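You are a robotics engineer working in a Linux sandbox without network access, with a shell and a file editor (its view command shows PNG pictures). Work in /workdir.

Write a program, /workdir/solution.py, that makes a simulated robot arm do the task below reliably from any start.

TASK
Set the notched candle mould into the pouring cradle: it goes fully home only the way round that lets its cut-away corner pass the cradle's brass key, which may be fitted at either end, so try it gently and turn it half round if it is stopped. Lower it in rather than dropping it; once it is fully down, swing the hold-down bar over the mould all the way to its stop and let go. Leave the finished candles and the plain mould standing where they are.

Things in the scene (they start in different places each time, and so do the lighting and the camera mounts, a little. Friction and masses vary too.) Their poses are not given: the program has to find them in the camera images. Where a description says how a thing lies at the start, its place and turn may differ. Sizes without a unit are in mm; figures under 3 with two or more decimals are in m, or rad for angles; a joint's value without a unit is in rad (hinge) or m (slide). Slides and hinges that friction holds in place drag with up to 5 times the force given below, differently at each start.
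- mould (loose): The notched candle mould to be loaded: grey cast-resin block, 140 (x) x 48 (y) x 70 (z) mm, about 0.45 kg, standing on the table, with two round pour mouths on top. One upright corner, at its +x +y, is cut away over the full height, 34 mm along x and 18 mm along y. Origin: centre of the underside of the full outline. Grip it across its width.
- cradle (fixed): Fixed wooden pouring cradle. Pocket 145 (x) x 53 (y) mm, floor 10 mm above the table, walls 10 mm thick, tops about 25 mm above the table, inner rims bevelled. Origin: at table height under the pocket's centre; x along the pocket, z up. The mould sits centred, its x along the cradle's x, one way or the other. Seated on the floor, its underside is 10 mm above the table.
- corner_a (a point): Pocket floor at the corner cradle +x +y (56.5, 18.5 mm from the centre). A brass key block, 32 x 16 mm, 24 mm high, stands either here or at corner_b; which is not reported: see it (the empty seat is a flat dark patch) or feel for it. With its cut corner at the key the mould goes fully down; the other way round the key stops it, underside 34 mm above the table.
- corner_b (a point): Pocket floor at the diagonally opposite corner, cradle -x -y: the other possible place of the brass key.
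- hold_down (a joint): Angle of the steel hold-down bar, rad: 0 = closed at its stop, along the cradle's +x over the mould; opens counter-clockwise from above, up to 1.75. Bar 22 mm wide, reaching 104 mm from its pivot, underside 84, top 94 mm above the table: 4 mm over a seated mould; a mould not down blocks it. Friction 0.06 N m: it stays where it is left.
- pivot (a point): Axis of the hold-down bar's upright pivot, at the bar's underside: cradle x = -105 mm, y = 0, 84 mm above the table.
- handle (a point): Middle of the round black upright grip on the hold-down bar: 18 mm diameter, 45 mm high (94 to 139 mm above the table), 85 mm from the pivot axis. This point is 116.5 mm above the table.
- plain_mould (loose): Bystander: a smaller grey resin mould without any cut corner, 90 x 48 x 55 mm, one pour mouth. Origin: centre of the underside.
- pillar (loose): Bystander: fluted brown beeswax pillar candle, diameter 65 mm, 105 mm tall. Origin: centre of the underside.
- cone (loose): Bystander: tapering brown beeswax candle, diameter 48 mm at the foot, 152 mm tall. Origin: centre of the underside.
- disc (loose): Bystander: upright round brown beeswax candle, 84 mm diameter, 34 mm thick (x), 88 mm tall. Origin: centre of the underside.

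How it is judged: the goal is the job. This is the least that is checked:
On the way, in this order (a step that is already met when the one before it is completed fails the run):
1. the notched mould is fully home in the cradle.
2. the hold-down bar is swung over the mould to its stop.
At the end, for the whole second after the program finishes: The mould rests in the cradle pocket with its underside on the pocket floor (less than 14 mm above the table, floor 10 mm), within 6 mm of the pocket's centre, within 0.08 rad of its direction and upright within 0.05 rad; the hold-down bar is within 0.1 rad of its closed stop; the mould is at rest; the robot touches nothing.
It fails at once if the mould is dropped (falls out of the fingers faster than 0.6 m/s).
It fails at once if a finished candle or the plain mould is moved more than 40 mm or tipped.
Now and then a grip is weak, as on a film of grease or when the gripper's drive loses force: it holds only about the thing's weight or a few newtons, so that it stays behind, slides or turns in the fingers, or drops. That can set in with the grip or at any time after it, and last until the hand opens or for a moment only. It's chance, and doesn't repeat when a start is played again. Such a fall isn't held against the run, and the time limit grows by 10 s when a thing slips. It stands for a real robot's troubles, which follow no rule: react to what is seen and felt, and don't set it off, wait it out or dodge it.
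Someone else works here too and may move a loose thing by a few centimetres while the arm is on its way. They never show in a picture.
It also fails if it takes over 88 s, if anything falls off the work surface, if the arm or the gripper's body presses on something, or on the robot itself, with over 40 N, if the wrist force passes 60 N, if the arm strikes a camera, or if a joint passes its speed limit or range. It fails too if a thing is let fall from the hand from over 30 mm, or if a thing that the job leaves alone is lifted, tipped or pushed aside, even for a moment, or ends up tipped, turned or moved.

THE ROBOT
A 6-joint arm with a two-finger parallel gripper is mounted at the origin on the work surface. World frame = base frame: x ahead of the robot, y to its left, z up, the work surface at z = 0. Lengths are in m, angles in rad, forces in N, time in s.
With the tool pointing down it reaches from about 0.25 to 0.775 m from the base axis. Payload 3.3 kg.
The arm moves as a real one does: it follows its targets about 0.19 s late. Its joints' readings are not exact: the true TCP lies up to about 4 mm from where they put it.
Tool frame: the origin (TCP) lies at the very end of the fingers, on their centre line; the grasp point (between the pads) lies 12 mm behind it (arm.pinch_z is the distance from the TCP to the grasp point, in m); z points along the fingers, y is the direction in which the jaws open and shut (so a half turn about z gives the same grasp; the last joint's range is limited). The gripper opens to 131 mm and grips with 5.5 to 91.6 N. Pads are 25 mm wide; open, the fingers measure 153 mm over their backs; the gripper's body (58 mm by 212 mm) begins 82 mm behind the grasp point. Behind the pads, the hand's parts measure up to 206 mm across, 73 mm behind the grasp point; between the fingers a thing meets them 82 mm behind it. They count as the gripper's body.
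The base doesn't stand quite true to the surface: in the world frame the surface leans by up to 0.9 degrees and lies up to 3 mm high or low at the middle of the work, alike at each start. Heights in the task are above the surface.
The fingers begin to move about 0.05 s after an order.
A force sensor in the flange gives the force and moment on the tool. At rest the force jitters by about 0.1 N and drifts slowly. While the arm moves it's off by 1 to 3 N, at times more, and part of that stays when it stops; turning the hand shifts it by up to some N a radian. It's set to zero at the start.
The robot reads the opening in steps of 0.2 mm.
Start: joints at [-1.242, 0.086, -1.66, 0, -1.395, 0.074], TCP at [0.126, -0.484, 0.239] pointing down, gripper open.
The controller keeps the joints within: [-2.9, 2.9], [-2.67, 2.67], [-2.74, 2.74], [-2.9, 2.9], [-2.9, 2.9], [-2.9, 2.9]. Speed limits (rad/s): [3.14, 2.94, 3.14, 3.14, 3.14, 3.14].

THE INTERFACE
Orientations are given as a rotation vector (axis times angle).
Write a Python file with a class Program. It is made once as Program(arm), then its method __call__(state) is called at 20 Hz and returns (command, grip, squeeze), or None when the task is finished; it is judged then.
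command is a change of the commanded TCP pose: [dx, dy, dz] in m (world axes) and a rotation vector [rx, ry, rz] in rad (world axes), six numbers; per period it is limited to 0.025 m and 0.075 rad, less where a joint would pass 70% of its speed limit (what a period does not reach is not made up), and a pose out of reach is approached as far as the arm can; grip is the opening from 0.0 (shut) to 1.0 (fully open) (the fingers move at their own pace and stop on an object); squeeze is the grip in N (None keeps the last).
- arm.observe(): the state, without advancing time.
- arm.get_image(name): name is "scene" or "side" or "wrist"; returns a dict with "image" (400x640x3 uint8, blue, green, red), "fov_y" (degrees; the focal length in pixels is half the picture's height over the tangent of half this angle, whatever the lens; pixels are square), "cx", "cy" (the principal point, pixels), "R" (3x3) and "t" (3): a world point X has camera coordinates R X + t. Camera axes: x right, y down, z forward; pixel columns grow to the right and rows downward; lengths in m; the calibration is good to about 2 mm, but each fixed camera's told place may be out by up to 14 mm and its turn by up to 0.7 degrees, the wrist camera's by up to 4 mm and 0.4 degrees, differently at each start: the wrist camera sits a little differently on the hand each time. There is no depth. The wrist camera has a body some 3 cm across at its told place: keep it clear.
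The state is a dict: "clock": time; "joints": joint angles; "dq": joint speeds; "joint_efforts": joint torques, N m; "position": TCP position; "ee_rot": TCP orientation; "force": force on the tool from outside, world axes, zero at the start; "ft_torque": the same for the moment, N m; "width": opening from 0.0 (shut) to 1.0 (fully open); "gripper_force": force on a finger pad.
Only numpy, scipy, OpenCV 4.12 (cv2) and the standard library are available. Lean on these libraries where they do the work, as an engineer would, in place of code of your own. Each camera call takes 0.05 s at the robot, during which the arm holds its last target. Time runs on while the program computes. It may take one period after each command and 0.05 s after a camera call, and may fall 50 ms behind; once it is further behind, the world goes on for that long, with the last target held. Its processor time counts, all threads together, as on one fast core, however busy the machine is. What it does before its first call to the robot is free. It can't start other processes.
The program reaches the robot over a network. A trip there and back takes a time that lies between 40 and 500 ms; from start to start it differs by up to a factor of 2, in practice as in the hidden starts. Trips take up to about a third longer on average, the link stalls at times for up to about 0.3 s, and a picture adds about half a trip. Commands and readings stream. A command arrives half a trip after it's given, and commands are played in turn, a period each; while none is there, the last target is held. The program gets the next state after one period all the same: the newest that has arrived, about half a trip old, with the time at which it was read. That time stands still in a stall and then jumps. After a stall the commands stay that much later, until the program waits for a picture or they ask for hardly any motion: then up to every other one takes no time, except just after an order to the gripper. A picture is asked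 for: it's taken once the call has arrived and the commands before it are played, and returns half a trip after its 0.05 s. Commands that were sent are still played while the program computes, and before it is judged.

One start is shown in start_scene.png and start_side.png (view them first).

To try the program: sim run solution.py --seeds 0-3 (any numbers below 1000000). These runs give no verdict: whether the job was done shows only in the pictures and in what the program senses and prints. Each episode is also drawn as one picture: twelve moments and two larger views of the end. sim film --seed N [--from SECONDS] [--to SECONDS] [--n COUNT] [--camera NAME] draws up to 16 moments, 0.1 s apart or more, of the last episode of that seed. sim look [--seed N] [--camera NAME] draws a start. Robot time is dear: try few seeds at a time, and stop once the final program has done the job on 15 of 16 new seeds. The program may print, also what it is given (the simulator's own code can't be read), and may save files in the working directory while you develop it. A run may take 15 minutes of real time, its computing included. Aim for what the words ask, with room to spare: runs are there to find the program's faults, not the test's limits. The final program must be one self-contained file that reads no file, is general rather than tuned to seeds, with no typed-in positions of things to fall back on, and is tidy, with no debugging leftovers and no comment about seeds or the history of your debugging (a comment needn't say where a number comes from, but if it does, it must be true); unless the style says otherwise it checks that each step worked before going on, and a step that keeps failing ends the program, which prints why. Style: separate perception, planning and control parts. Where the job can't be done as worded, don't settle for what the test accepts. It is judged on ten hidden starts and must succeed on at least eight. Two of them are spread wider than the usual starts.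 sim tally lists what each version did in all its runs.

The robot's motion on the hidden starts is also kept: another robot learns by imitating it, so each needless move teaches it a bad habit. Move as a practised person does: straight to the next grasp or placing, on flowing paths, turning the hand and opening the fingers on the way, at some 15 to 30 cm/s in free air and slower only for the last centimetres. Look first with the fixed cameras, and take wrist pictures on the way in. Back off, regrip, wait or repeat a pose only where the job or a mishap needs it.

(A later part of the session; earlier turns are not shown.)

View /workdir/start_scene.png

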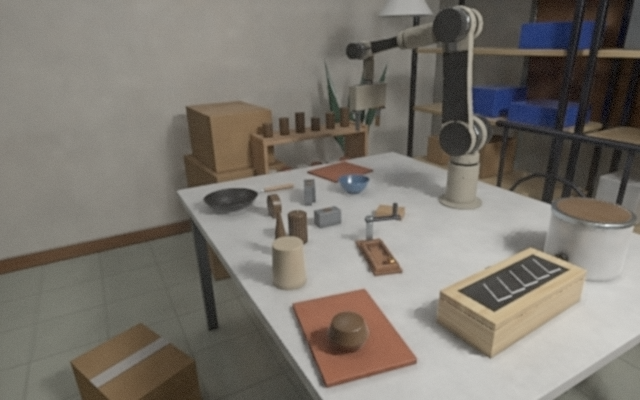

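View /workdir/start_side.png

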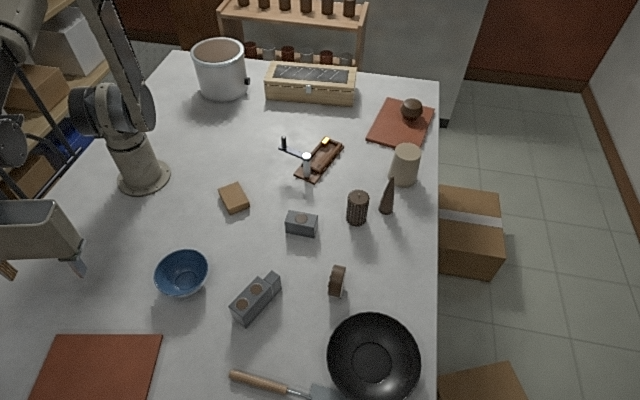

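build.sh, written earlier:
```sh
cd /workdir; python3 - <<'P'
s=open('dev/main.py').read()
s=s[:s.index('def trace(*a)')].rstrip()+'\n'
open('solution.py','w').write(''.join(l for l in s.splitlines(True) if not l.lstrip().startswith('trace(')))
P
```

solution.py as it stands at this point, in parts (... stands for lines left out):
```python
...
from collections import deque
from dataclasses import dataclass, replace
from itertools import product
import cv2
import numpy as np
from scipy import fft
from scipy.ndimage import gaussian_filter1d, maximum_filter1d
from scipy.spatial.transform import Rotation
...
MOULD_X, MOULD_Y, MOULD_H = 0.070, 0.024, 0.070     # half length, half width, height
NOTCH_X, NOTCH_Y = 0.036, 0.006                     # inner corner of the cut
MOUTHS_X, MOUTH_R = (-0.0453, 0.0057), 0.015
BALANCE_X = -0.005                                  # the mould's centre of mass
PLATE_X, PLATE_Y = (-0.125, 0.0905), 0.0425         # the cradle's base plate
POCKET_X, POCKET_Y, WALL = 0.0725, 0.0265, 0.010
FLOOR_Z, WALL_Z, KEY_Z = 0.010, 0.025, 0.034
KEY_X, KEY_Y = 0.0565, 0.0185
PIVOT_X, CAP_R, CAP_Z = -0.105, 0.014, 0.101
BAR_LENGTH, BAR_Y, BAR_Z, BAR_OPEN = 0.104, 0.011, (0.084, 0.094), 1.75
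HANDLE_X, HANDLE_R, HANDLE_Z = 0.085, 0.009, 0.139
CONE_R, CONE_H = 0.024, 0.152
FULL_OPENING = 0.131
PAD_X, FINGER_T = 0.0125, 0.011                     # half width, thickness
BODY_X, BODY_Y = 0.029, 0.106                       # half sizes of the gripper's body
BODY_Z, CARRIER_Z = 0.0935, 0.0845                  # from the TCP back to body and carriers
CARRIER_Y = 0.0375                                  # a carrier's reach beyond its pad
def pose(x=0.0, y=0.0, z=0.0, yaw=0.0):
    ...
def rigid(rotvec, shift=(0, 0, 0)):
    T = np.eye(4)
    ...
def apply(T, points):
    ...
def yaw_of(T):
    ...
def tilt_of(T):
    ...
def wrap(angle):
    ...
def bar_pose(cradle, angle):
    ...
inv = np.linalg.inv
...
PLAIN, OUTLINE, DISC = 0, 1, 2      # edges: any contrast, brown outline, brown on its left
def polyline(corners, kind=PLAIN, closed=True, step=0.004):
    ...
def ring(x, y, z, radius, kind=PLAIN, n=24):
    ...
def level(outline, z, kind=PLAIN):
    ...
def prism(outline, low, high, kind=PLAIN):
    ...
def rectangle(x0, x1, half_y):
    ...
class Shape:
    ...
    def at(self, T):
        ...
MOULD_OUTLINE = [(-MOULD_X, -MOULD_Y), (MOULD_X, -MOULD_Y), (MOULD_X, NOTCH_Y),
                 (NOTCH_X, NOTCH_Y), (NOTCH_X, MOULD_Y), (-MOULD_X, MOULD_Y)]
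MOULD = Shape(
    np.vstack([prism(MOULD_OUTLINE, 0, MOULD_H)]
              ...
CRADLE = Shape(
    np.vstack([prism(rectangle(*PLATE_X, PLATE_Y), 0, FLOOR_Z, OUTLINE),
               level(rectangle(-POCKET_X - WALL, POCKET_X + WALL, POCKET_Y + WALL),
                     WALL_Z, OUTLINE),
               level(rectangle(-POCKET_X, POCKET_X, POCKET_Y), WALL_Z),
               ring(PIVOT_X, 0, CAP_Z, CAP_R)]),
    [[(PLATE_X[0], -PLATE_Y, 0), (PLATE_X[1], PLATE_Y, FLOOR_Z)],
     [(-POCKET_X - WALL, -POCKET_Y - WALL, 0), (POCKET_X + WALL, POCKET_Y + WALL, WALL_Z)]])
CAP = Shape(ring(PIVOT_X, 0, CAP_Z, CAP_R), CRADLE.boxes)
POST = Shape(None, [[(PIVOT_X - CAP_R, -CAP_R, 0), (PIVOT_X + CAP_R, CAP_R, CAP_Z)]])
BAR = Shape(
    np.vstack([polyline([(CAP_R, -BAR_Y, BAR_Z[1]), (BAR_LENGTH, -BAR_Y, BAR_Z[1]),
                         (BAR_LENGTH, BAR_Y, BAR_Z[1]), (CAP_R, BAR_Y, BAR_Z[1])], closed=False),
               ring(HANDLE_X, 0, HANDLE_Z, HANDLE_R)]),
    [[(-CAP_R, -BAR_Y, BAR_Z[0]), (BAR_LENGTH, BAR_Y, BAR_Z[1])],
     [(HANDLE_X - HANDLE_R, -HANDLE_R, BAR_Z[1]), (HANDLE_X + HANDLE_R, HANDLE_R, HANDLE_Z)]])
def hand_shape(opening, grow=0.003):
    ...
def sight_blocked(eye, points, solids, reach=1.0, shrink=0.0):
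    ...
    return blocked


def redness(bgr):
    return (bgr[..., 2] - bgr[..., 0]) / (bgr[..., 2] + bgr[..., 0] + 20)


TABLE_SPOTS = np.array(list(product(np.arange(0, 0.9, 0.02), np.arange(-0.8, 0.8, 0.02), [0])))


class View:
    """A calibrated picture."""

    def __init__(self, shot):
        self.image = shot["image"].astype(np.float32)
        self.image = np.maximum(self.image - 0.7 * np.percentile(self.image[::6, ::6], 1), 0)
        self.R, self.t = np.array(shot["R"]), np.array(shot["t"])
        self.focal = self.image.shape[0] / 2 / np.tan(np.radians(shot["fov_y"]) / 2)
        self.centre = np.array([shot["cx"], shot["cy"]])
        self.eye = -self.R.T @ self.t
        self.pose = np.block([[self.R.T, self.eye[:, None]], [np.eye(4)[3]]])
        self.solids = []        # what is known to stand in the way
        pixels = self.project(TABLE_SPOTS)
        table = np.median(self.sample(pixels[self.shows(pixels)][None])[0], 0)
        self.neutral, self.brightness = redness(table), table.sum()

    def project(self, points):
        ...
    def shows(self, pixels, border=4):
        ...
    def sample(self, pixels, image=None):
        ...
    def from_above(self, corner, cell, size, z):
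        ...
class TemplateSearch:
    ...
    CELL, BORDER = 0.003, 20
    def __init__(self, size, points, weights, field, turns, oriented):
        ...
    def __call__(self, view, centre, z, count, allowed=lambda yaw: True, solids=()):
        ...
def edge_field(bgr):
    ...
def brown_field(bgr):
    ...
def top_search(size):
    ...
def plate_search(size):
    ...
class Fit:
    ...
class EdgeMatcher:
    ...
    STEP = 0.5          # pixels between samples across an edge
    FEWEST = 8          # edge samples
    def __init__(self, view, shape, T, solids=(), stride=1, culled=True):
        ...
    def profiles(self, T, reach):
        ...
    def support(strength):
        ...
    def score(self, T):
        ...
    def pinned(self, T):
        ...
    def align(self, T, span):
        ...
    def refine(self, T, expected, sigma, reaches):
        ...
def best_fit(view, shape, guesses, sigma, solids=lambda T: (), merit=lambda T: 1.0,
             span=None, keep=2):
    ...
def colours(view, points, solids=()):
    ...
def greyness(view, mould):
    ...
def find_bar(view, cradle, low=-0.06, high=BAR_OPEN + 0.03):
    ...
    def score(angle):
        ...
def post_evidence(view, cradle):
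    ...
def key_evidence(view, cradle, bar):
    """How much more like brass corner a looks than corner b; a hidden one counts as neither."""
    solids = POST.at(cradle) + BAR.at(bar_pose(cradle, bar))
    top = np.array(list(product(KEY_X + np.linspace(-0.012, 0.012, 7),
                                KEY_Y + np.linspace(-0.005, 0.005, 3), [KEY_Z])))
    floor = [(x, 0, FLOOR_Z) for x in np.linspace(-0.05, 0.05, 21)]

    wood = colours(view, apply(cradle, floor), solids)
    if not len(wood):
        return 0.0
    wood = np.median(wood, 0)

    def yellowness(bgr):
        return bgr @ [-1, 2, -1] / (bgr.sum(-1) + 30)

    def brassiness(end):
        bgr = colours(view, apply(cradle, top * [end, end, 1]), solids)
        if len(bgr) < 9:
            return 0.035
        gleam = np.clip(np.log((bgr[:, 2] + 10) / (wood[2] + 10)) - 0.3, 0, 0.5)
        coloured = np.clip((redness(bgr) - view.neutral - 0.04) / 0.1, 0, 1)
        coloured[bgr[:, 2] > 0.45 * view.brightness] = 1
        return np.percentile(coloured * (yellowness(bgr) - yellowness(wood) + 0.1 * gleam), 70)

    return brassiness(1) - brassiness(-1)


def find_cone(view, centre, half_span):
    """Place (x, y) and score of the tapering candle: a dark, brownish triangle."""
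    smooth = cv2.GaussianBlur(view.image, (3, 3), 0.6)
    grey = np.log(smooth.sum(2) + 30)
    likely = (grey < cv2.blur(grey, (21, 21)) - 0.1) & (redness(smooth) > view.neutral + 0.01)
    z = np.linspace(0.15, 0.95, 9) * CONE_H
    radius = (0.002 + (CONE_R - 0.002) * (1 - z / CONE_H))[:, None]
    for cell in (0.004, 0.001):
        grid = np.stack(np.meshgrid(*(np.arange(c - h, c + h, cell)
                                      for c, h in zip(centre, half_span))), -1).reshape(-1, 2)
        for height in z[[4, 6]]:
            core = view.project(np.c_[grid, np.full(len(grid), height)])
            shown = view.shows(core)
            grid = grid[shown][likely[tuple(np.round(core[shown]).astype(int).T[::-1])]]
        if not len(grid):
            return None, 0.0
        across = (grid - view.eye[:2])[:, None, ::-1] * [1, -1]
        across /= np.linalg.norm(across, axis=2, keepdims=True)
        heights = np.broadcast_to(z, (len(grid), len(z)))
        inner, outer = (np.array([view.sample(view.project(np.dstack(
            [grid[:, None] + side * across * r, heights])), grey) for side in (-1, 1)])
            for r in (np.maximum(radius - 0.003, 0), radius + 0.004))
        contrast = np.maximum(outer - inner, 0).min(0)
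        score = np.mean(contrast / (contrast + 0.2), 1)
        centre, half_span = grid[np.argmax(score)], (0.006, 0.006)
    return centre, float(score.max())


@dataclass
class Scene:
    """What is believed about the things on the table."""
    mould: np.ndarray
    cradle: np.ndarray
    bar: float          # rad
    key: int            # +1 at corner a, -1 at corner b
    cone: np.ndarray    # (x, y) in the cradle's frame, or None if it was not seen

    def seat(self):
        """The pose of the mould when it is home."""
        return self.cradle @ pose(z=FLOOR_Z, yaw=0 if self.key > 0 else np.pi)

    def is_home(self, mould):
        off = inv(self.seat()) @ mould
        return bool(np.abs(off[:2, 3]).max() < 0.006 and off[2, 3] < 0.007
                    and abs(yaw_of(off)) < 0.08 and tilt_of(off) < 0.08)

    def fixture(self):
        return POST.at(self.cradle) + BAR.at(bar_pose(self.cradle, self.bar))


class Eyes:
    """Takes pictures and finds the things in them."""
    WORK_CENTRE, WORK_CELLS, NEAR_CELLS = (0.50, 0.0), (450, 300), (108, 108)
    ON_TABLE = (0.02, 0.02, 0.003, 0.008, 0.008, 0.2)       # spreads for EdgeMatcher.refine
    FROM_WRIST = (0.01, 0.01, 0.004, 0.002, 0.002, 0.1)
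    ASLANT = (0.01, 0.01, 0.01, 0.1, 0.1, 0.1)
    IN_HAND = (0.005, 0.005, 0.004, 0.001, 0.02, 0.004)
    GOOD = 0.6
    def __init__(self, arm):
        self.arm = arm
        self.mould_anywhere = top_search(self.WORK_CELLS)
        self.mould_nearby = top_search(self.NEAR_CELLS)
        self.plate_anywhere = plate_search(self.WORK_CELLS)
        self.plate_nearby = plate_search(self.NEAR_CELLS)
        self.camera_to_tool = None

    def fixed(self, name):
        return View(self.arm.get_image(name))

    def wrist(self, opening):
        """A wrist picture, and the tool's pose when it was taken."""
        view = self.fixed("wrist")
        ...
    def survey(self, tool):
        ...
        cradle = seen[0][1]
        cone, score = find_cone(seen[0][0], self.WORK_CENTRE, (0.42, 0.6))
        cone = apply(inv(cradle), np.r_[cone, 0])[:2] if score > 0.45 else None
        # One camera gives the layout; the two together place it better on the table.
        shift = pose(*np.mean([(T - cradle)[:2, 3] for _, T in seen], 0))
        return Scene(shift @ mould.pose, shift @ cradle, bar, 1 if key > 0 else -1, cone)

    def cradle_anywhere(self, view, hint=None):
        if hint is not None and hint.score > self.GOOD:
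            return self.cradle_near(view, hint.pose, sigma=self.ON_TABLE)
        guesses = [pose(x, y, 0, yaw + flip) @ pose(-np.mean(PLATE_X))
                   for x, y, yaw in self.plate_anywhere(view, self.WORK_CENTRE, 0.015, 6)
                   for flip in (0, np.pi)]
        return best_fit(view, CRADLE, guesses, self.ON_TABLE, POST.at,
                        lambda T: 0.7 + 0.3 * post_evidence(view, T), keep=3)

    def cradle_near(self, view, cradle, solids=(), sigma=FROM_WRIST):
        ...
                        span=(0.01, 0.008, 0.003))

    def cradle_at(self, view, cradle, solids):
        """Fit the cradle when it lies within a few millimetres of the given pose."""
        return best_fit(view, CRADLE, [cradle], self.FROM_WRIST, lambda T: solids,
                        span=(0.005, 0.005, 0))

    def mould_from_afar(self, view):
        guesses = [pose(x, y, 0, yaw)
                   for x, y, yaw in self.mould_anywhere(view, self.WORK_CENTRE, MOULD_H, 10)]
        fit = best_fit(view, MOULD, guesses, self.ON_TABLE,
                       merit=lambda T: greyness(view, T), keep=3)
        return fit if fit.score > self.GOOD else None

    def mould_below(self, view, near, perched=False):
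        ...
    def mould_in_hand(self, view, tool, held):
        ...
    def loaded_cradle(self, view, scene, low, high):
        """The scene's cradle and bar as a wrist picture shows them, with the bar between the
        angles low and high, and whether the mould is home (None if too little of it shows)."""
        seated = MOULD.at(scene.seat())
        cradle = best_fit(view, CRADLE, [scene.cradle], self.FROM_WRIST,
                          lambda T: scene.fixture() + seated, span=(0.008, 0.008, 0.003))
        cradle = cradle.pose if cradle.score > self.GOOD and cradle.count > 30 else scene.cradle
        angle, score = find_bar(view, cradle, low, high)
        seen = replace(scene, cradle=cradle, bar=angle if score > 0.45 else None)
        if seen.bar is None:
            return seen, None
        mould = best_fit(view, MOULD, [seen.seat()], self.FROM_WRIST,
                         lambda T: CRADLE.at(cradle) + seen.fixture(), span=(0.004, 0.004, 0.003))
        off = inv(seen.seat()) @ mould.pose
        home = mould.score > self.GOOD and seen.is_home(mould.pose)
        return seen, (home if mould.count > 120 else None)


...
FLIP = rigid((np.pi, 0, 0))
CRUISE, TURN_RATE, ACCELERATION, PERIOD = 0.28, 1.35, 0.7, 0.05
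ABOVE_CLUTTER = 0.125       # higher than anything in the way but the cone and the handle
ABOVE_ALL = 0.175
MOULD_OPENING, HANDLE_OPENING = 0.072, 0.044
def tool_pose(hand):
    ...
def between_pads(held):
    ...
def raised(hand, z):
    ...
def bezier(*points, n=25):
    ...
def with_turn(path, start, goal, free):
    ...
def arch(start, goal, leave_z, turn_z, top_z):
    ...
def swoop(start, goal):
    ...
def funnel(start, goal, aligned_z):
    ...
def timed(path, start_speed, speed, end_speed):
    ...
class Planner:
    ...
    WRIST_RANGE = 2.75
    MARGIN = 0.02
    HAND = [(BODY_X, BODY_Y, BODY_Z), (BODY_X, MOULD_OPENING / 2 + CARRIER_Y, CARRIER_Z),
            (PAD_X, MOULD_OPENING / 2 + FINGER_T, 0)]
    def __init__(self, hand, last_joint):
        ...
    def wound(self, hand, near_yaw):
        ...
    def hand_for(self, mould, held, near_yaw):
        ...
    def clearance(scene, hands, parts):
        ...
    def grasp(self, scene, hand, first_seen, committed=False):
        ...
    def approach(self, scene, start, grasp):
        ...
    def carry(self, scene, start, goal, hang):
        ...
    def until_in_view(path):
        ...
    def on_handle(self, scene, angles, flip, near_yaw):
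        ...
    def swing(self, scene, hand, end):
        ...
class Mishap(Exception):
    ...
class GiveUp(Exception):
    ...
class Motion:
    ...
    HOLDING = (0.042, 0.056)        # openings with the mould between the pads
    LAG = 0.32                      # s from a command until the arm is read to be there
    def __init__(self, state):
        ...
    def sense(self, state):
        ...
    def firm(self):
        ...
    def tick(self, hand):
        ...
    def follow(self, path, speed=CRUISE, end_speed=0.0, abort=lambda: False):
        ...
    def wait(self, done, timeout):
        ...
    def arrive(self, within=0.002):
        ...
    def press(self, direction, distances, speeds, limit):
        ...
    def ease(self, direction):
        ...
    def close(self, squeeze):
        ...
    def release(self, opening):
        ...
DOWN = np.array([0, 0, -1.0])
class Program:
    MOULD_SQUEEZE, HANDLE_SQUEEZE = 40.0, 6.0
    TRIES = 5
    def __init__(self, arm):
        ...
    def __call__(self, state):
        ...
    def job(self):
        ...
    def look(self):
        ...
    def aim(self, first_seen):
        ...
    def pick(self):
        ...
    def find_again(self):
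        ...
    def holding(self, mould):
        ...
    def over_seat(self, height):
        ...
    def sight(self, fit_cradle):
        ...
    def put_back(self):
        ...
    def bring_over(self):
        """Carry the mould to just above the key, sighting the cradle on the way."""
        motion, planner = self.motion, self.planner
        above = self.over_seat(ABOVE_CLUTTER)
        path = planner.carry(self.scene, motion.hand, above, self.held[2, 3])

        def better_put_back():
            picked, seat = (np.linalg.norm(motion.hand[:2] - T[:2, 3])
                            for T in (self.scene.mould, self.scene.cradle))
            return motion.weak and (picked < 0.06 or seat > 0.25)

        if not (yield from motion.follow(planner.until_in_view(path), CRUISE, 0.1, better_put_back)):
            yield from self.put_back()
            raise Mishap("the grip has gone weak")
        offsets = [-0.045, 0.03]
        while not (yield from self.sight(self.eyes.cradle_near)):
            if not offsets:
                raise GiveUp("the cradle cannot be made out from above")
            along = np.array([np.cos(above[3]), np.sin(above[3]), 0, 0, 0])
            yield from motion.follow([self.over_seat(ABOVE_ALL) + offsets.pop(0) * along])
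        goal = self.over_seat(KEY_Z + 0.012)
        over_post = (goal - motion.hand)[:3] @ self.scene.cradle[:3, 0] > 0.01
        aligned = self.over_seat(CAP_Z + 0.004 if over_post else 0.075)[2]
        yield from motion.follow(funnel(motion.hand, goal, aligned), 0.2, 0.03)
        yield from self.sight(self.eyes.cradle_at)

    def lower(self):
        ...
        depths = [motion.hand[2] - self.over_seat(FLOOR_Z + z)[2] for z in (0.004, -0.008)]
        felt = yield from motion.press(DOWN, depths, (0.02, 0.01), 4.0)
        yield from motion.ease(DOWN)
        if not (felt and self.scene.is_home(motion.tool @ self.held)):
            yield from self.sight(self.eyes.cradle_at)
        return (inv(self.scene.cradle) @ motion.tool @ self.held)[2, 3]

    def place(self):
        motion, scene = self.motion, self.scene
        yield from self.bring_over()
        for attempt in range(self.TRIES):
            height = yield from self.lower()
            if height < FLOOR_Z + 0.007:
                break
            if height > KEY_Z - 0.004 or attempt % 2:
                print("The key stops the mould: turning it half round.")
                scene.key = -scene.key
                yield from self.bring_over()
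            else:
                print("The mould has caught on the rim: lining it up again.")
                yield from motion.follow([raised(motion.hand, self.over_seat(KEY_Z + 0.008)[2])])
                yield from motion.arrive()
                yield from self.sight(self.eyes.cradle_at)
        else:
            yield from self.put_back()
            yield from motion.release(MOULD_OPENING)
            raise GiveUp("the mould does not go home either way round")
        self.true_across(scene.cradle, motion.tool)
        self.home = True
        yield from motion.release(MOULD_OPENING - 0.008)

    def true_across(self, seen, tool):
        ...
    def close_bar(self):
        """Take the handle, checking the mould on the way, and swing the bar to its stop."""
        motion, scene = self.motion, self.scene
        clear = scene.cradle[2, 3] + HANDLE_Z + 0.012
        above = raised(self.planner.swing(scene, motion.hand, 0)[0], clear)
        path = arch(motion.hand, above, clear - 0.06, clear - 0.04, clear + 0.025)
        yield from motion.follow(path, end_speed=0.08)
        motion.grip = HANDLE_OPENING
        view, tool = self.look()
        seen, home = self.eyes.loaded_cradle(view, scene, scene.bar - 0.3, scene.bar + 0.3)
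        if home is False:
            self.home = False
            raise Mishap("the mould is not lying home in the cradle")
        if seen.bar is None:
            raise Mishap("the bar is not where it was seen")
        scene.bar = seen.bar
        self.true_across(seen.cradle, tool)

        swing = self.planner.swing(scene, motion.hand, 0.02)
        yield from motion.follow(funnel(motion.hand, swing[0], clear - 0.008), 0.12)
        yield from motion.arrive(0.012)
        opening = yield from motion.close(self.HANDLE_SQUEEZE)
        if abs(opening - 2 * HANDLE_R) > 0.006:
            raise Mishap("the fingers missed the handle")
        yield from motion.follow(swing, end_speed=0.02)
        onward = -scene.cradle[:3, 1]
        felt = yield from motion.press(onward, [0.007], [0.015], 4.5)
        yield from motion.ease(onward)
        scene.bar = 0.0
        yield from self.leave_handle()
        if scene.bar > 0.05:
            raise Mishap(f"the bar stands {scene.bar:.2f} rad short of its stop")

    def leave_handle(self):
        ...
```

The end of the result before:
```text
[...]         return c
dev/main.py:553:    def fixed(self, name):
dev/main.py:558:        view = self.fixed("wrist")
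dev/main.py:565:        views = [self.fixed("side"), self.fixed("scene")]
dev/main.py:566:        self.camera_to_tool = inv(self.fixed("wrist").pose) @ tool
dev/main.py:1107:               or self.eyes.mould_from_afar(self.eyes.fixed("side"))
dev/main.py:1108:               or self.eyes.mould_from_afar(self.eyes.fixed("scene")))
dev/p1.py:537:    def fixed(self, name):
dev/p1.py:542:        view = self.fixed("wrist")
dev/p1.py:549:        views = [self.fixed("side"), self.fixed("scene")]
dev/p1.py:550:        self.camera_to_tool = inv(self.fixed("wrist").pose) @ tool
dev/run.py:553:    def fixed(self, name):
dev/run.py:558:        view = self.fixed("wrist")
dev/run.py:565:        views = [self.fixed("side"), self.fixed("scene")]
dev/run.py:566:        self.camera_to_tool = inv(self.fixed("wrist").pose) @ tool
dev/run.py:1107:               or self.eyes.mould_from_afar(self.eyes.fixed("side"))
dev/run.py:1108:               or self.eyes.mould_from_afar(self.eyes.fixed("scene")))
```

```bash
cd /workdir && python3 - <<'P'
s=open('dev/main.py').read()
def rep(a,b,n=1):
    global s
    assert s.count(a)>=1,a
    s=s.replace(a,b)
rep('''        off = inv(seen.seat()) @ mould.pose
        trace("loaded", cradle, angle, score, mould, off)
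''','''        trace("loaded", cradle, angle, score, mould, inv(seen.seat()) @ mould.pose)
''')
rep('''        felt = yield from motion.press(onward, [0.007], [0.015], 4.5)
        trace("swung", felt, motion.force''','''        yield from motion.press(onward, [0.007], [0.015], 4.5)
        trace("swung", motion.force''')
rep('''        if not (yield from motion.follow(planner.until_in_view(path), CRUISE, 0.1, better_put_back)):
''','''        if not (yield from motion.follow(path, CRUISE, 0.1, better_put_back)):
''')
rep('''        path = planner.carry(self.scene, motion.hand, above, self.held[2, 3])

        def better''','''        path = planner.until_in_view(planner.carry(self.scene, motion.hand, above, self.held[2, 3]))

        def better''')
rep('def fixed(self','def picture(self'); rep('.fixed("','.picture("')
rep('''TABLE_SPOTS = np.array(''','''# Points all over the table, whose median colour is the table's in the light of the day.
TABLE_SPOTS = np.array(''')
rep('''        self.image = shot["image"].astype(np.float32)
        self.image = np.maximum(self.image - 0.7 * np.percentile(self.image[::6, ::6], 1), 0)
''','''        image = shot["image"].astype(np.float32)
        haze = 0.7 * np.percentile(image[::6, ::6], 1)
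        self.image = np.maximum(image - haze, 0)
''')
rep('''np.linspace(-0.05, 0.05, 21)]

    wood''','''np.linspace(-0.05, 0.05, 21)]
    wood''')
rep('''    WORK_CENTRE, WORK_CELLS, NEAR_CELLS = (0.50, 0.0), (450, 300), (108, 108)
''','''    WORK_CENTRE, WORK_CELLS = (0.50, 0.0), (450, 300)       # the area searched: 0.9 m x 1.35 m
    NEAR_CELLS = (108, 108)
''')
rep('''    def cradle_anywhere(self, view, hint=None):
''','''    def cradle_anywhere(self, view, hint=None):
        """Fit the cradle wherever it lies, or near where another camera has shown it."""
''')
rep('''    def mould_from_afar(self, view):
''','''    def mould_from_afar(self, view):
        """The mould standing anywhere on the table, in a fixed camera's picture, or None."""
''')
rep('''    def place(self):
''','''    def place(self):
        """Seat the held mould, the other way round if the key stops it, and let go."""
''')
rep('''        return bool(np.abs(off[:2, 3]).max() < 0.006 and off[2, 3] < 0.007
''','''        return bool(np.abs(off[:2, 3]).max() < 0.006 and off[2, 3] < 0.007
''')
open('dev/main.py','w').write(s)
P
bash dev/build.sh; python3 -m pyflakes solution.py; awk 'length>100{print FILENAME": "FNR}' solution.py; grep -n -i 'seed\|debug\|trace\|print' solution.py; wc -l solution.py; sim run solution.py --seeds 200-203
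```

```text
1025:            print(f"Stopped: {reason}.")
1041:                print("The mould is home and the bar is at its stop.")
1045:            print(f"Mishap: {reason}.")
1087:            print("The grip is weak: gripping again.")
1205:                print("The key stops the mould: turning it half round.")
1209:                print("The mould has caught on the rim: lining it up again.")
1272 solution.py
seed 200: ran (17.88 s, 0.23 s of it while the program computed)
  peaks (forces smoothed over 0.04 s; joint_speed as a share of its limit): {'wrist_N': 17.22, 'joint_speed': 0.45}
  printed:
    The mould is home and the bar is at its stop.
seed 201: ran (18.29 s, 0.23 s of it while the program computed)
  peaks (forces smoothed over 0.04 s; joint_speed as a share of its limit): {'wrist_N': 12.16, 'joint_speed': 0.46}
  printed:
    The mould is home and the bar is at its stop.
seed 202: ran (23.12 s, 0.23 s of it while the program computed)
  peaks (forces smoothed over 0.04 s; joint_speed as a share of its limit): {'wrist_N': 15.16, 'joint_speed': 0.46}
  printed:
    Mishap: the grip has gone weak.
    The mould is home and the bar is at its stop.
seed 203: ran (18.93 s, 0.23 s of it while the program computed)
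  peaks (forces smoothed over 0.04 s; joint_speed as a share of its limit): {'wrist_N': 16.61, 'joint_speed': 0.48}; upsets: ['mould was moved 23 mm at 2.7 s']
  printed:
    The mould is home and the bar is at its stop.
seed 200 drawn, picture: /workdir/pics/film_37_200.png
seed 201 drawn, picture: /workdir/pics/film_37_201.png
seed 202 drawn, picture: /workdir/pics/film_37_202.png
seed 203 drawn, picture: /workdir/pics/film_37_203.png
4 run
```

View /workdir/pics/film_37_202.png

View /workdir/pics/film_37_200.png

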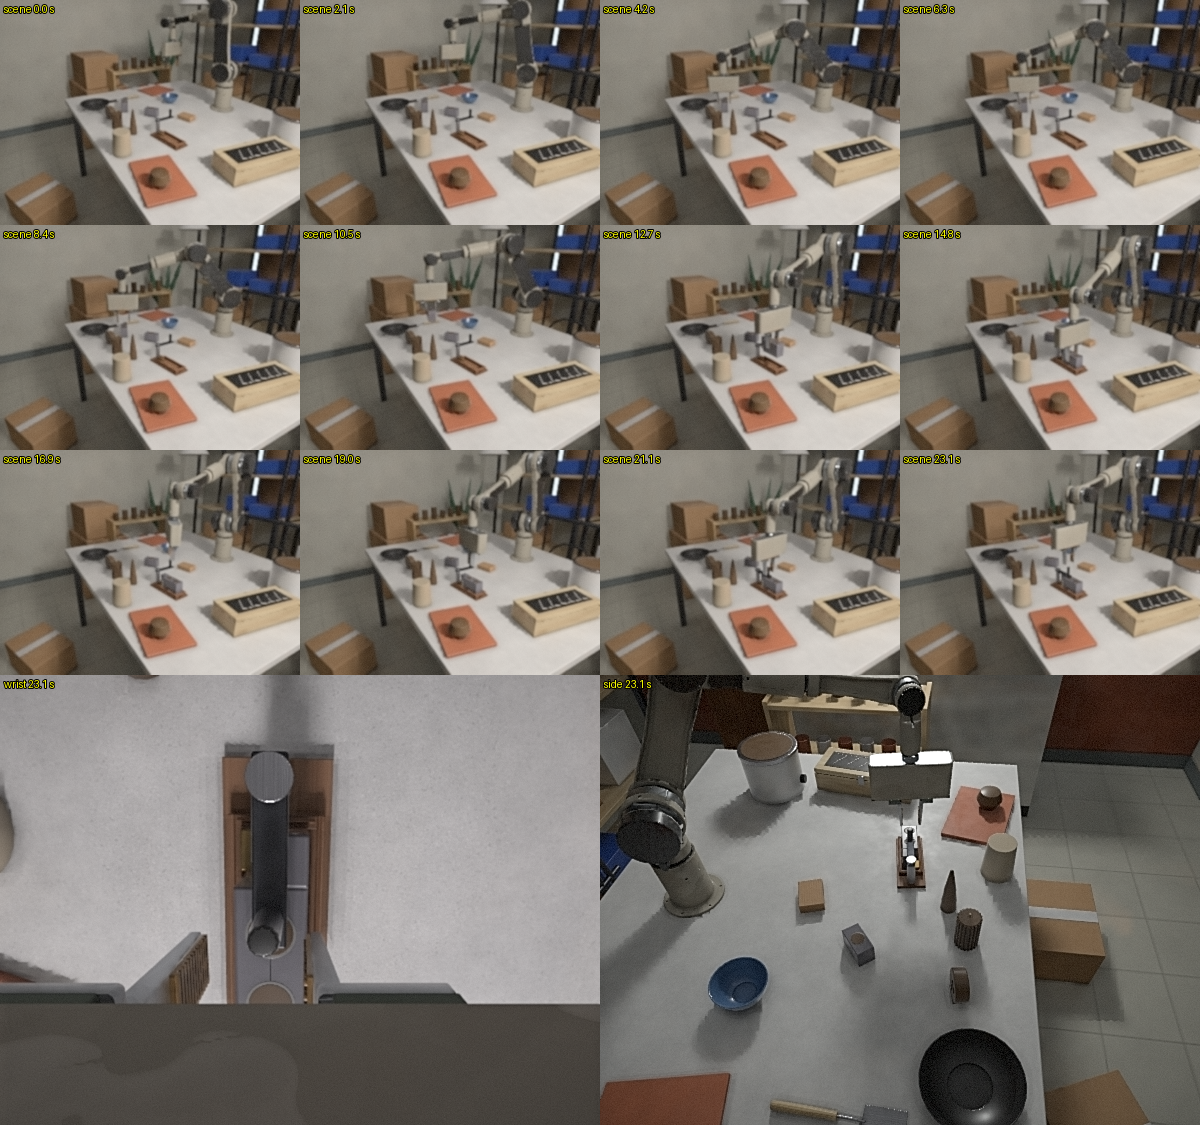

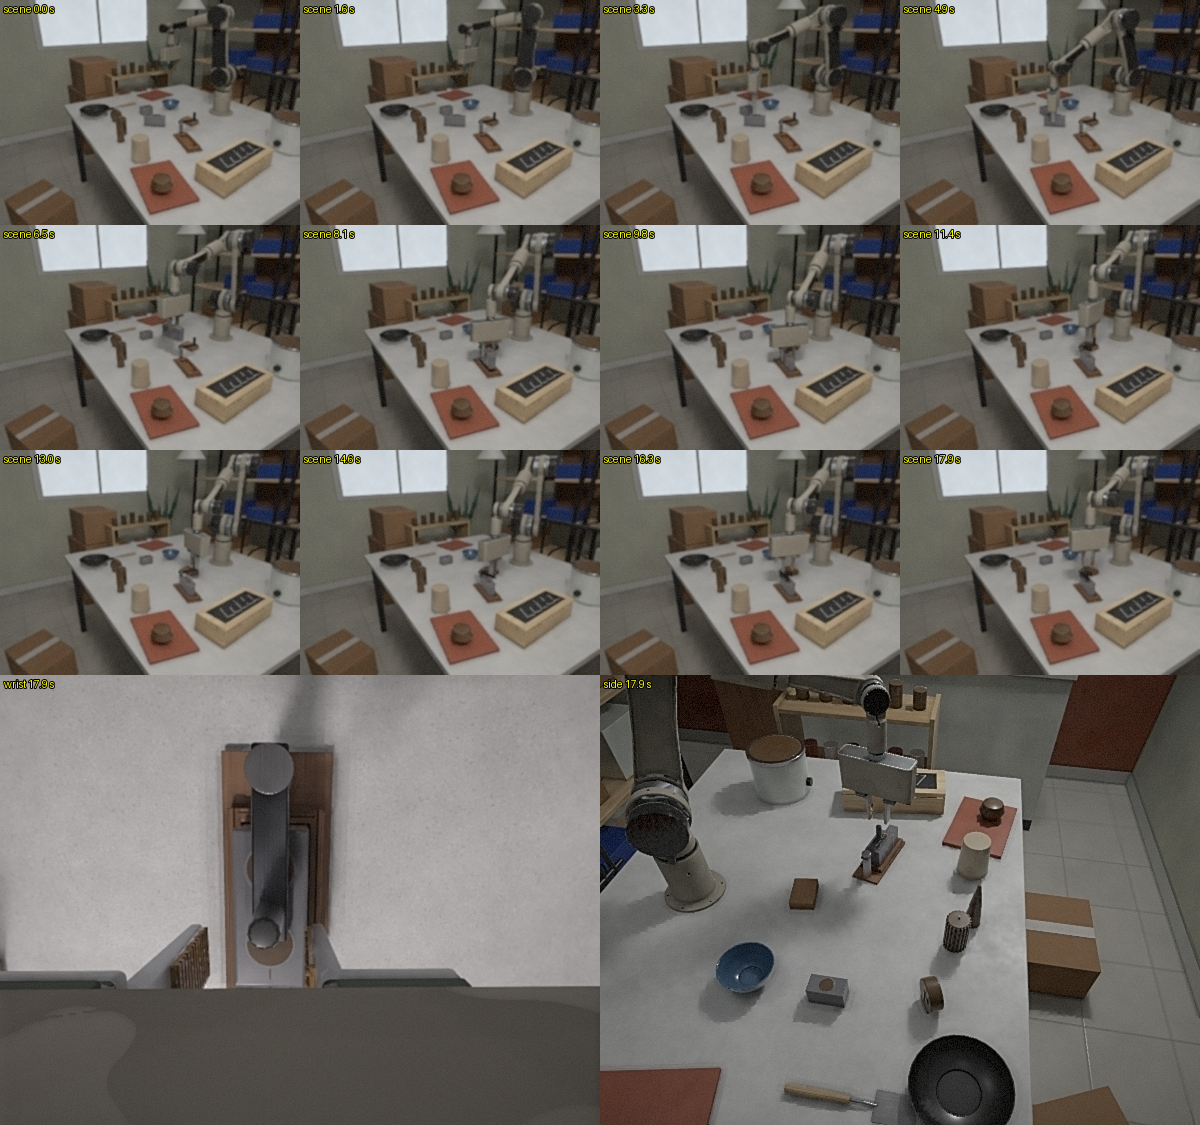

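```bash
cd /workdir && sim film --seed 202 --from 4 --to 10 --n 16 --camera side; sim run solution.py --seeds 204-209
```

```text
picture: /workdir/pics/part_1_202.png
seed 204: ran (19.69 s, 0.24 s of it while the program computed)
  peaks (forces smoothed over 0.04 s; joint_speed as a share of its limit): {'wrist_N': 17.49, 'joint_speed': 0.45}
  printed:
    The mould is home and the bar is at its stop.
seed 205: ran (19.1 s, 0.23 s of it while the program computed)
  peaks (forces smoothed over 0.04 s; joint_speed as a share of its limit): {'wrist_N': 17.62, 'joint_speed': 0.43}; upsets: ['mould was moved 21 mm at 2.7 s']
  printed:
    The mould is home and the bar is at its stop.
seed 206: ran (18.17 s, 0.26 s of it while the program computed)
  peaks (forces smoothed over 0.04 s; joint_speed as a share of its limit): {'wrist_N': 16.41, 'joint_speed': 0.45}; upsets: ['mould was moved 22 mm at 2.6 s']
  printed:
    The mould is home and the bar is at its stop.
seed 207: ran (18.08 s, 0.23 s of it while the program computed)
  peaks (forces smoothed over 0.04 s; joint_speed as a share of its limit): {'wrist_N': 16.99, 'joint_speed': 0.44}; upsets: ['mould was moved 16 mm at 2.1 s']
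  printed:
    The mould is home and the bar is at its stop.
seed 208: ran (18.5 s, 0.23 s of it while the program computed)
  peaks (forces smoothed over 0.04 s; joint_speed as a share of its limit): {'wrist_N': 15.94, 'joint_speed': 0.46}
  printed:
    The mould is home and the bar is at its stop.
seed 209: ran (18.17 s, 0.24 s of it while the program computed)
  peaks (forces smoothed over 0.04 s; joint_speed as a share of its limit): {'wrist_N': 17.12, 'joint_speed': 0.42}
  printed:
    The mould is home and the bar is at its stop.
seed 204 drawn, picture: /workdir/pics/film_43_204.png
seed 205 drawn, picture: /workdir/pics/film_43_205.png
seed 206 drawn, picture: /workdir/pics/film_43_206.png
seed 207 drawn, picture: /workdir/pics/film_43_207.png
seed 208 drawn, picture: /workdir/pics/film_43_208.png
seed 209 drawn, picture: /workdir/pics/film_43_209.png
6 run
```

View /workdir/pics/part_1_202.png

```bash
cd /workdir && sim run solution.py --seeds 210-215
```

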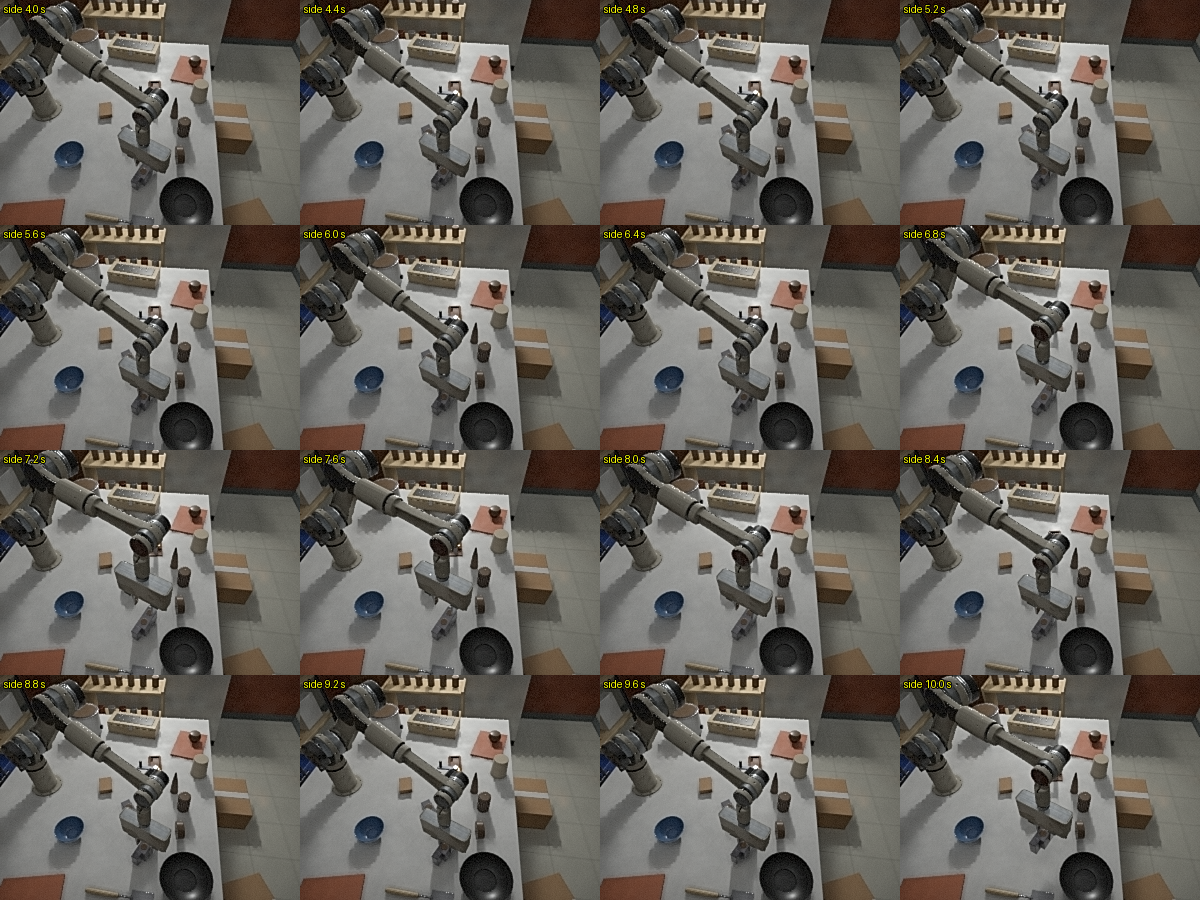

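```text
seed 210: ran (18.53 s, 0.23 s of it while the program computed)
  peaks (forces smoothed over 0.04 s; joint_speed as a share of its limit): {'wrist_N': 16.56, 'joint_speed': 0.45}; upsets: ['mould was moved 23 mm at 3.0 s']
  printed:
    The mould is home and the bar is at its stop.
seed 211: ran (18.57 s, 0.23 s of it while the program computed)
  peaks (forces smoothed over 0.04 s; joint_speed as a share of its limit): {'wrist_N': 15.56, 'joint_speed': 0.48}; upsets: ['mould was moved 22 mm at 3.1 s']
  printed:
    The mould is home and the bar is at its stop.
seed 212: ran (18.57 s, 0.23 s of it while the program computed)
  peaks (forces smoothed over 0.04 s; joint_speed as a share of its limit): {'wrist_N': 15.9, 'joint_speed': 0.47}
  printed:
    The mould is home and the bar is at its stop.
seed 213: ran (18.56 s, 0.23 s of it while the program computed)
  peaks (forces smoothed over 0.04 s; joint_speed as a share of its limit): {'wrist_N': 15.42, 'joint_speed': 0.42}
  printed:
    The mould is home and the bar is at its stop.
seed 214: ran (19.62 s, 0.31 s of it while the program computed)
  peaks (forces smoothed over 0.04 s; joint_speed as a share of its limit): {'wrist_N': 18.47, 'joint_speed': 0.47}; upsets: ['mould was moved 24 mm at 3.5 s']
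  printed:
    The mould is home and the bar is at its stop.
seed 215: ran (20.06 s, 0.23 s of it while the program computed)
  peaks (forces smoothed over 0.04 s; joint_speed as a share of its limit): {'wrist_N': 15.63, 'joint_speed': 0.48}; upsets: ['mould was moved 25 mm at 3.3 s']
  printed:
    The mould is home and the bar is at its stop.
seed 210 drawn, picture: /workdir/pics/film_49_210.png
seed 211 drawn, picture: /workdir/pics/film_49_211.png
seed 212 drawn, picture: /workdir/pics/film_49_212.png
seed 213 drawn, picture: /workdir/pics/film_49_213.png
seed 214 drawn, picture: /workdir/pics/film_49_214.png
seed 215 drawn, picture: /workdir/pics/film_49_215.png
6 run
```

```bash
cd /workdir && python3 - <<'P'
import cv2,glob,numpy as np
W=[];S=[]
for s in range(200,216):
    im=cv2.imread(glob.glob(f'pics/film_*_{s}.png')[-1])
    w=im[700:1020,180:380].copy(); cv2.putText(w,str(s),(4,18),0,0.6,(0,255,255),2); W.append(w)
    v=cv2.resize(im[690:1110,720:1080],None,fx=1.1,fy=1.1); cv2.putText(v,str(s),(4,22),0,0.7,(0,255,255),2); S.append(v)
cv2.imwrite('/tmp/w.png',np.vstack([np.hstack(W[:8]),np.hstack(W[8:])]))
cv2.imwrite('/tmp/s.png',np.vstack([np.hstack(S[i:i+4]) for i in range(0,16,4)]))
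P
sim tally | tail -25
```

View /tmp/w.png

View /tmp/s.png

```text
versions 1-4: 14 runs
version 5, dev/run.py: 1 runs, on seeds 16; peak wrist force 15 N, highest fall 0 mm, largest shift of a thing to be left alone 0 mm
version 6, dev/run.py: 1 runs, on seeds 17; peak wrist force 18 N, highest fall 0 mm, largest shift of a thing to be left alone 0 mm
version 7, dev/run.py: 8 runs, on seeds 24,37,40,43,46,57,69,109; peak wrist force 18 N, highest fall 0 mm, largest shift of a thing to be left alone 0 mm
version 8, dev/run.py: 2 runs, on seeds 37,57; peak wrist force 16 N, highest fall 0 mm, largest shift of a thing to be left alone 0 mm
version 9, dev/run.py: 1 runs, on seeds 11; peak wrist force 27 N, highest fall 0 mm, largest shift of a thing to be left alone 0 mm
version 10, dev/run.py: 1 runs, on seeds 18; peak wrist force 7 N, highest fall 1 mm, largest shift of a thing to be left alone 0 mm
version 11, dev/run.py: 1 runs, on seeds 19; peak wrist force 30 N, highest fall 0 mm, largest shift of a thing to be left alone 0 mm
version 12, dev/run.py: 1 runs, on seeds 18; peak wrist force 16 N, highest fall 6 mm, largest shift of a thing to be left alone 0 mm
version 13, dev/run.py: 1 runs, on seeds 57; peak wrist force 16 N, highest fall 0 mm, largest shift of a thing to be left alone 0 mm
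version 14, dev/run.py: 1 runs, on seeds 20; peak wrist force 16 N, highest fall 0 mm, largest shift of a thing to be left alone 0 mm
version 15, dev/run.py: 1 runs, on seeds 21; peak wrist force 23 N, highest fall 0 mm, largest shift of a thing to be left alone 0 mm
version 16, solution.py as it stands: 16 runs, on seeds 200-215; peak wrist force 18 N, highest fall 0 mm, largest shift of a thing to be left alone 0 mm
```

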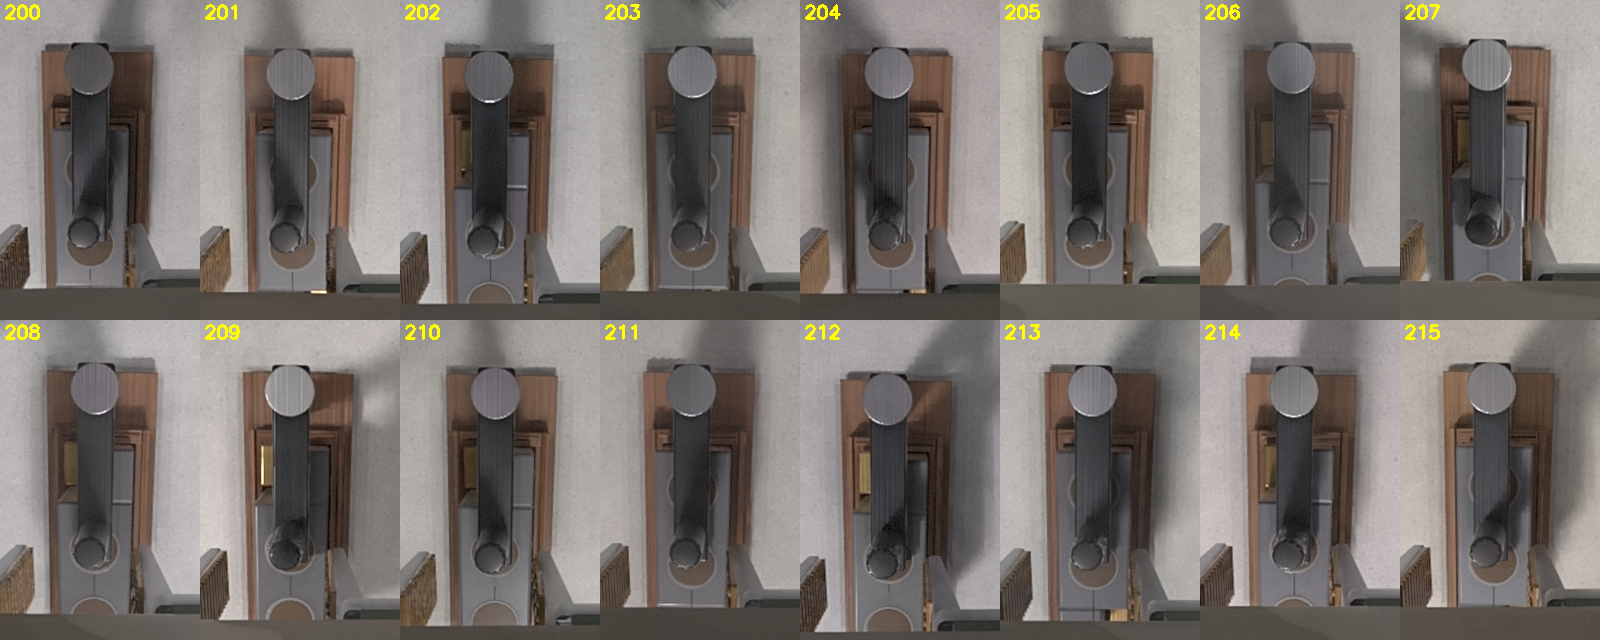

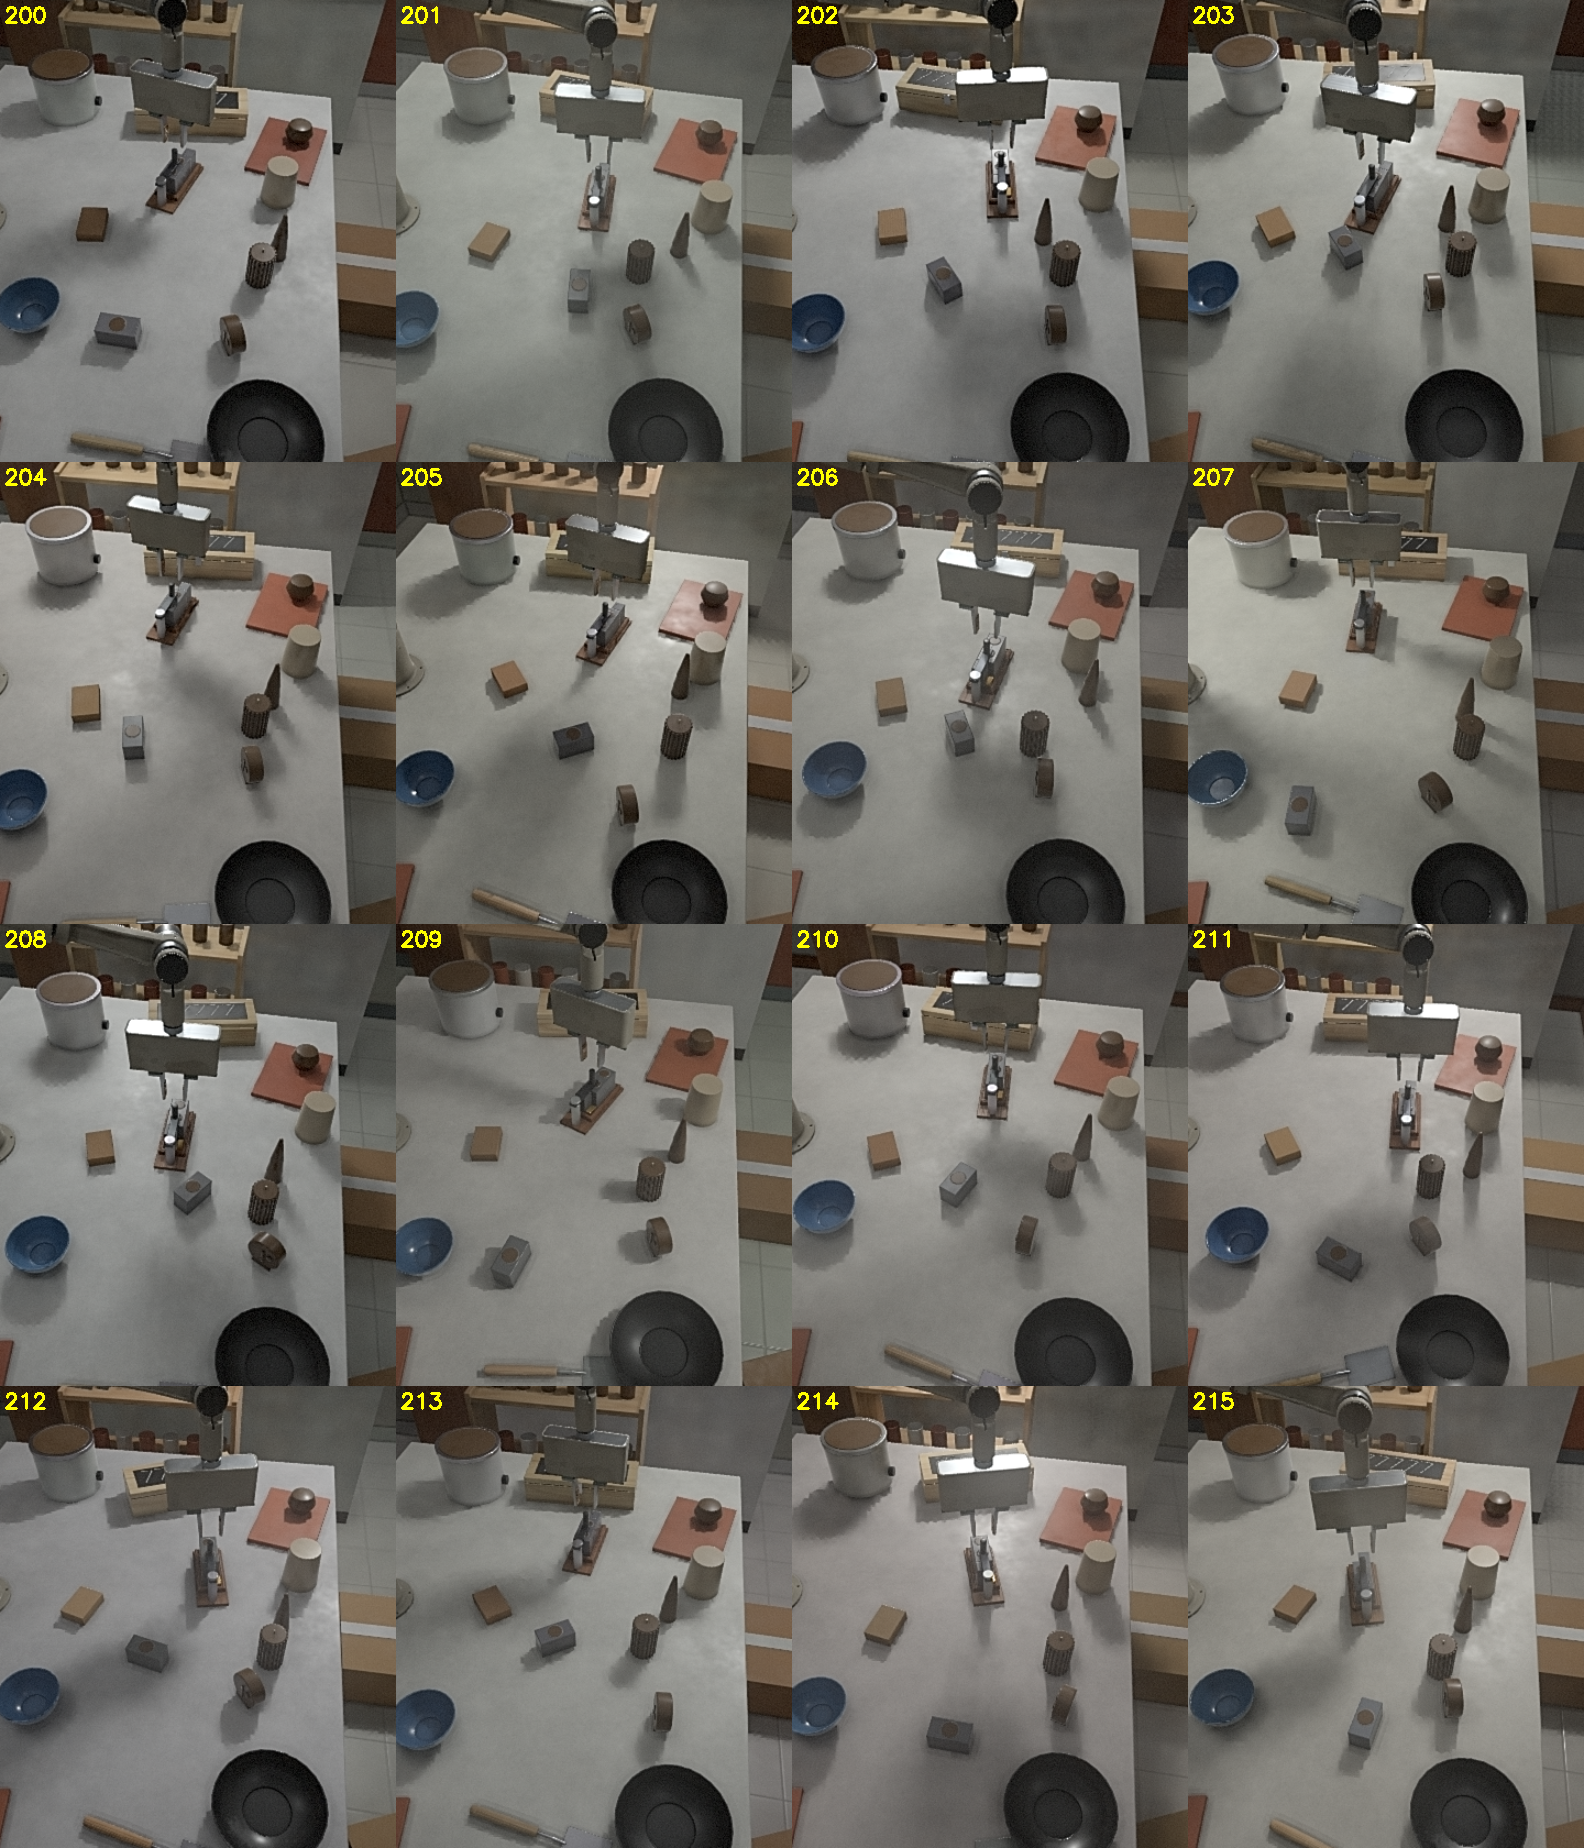

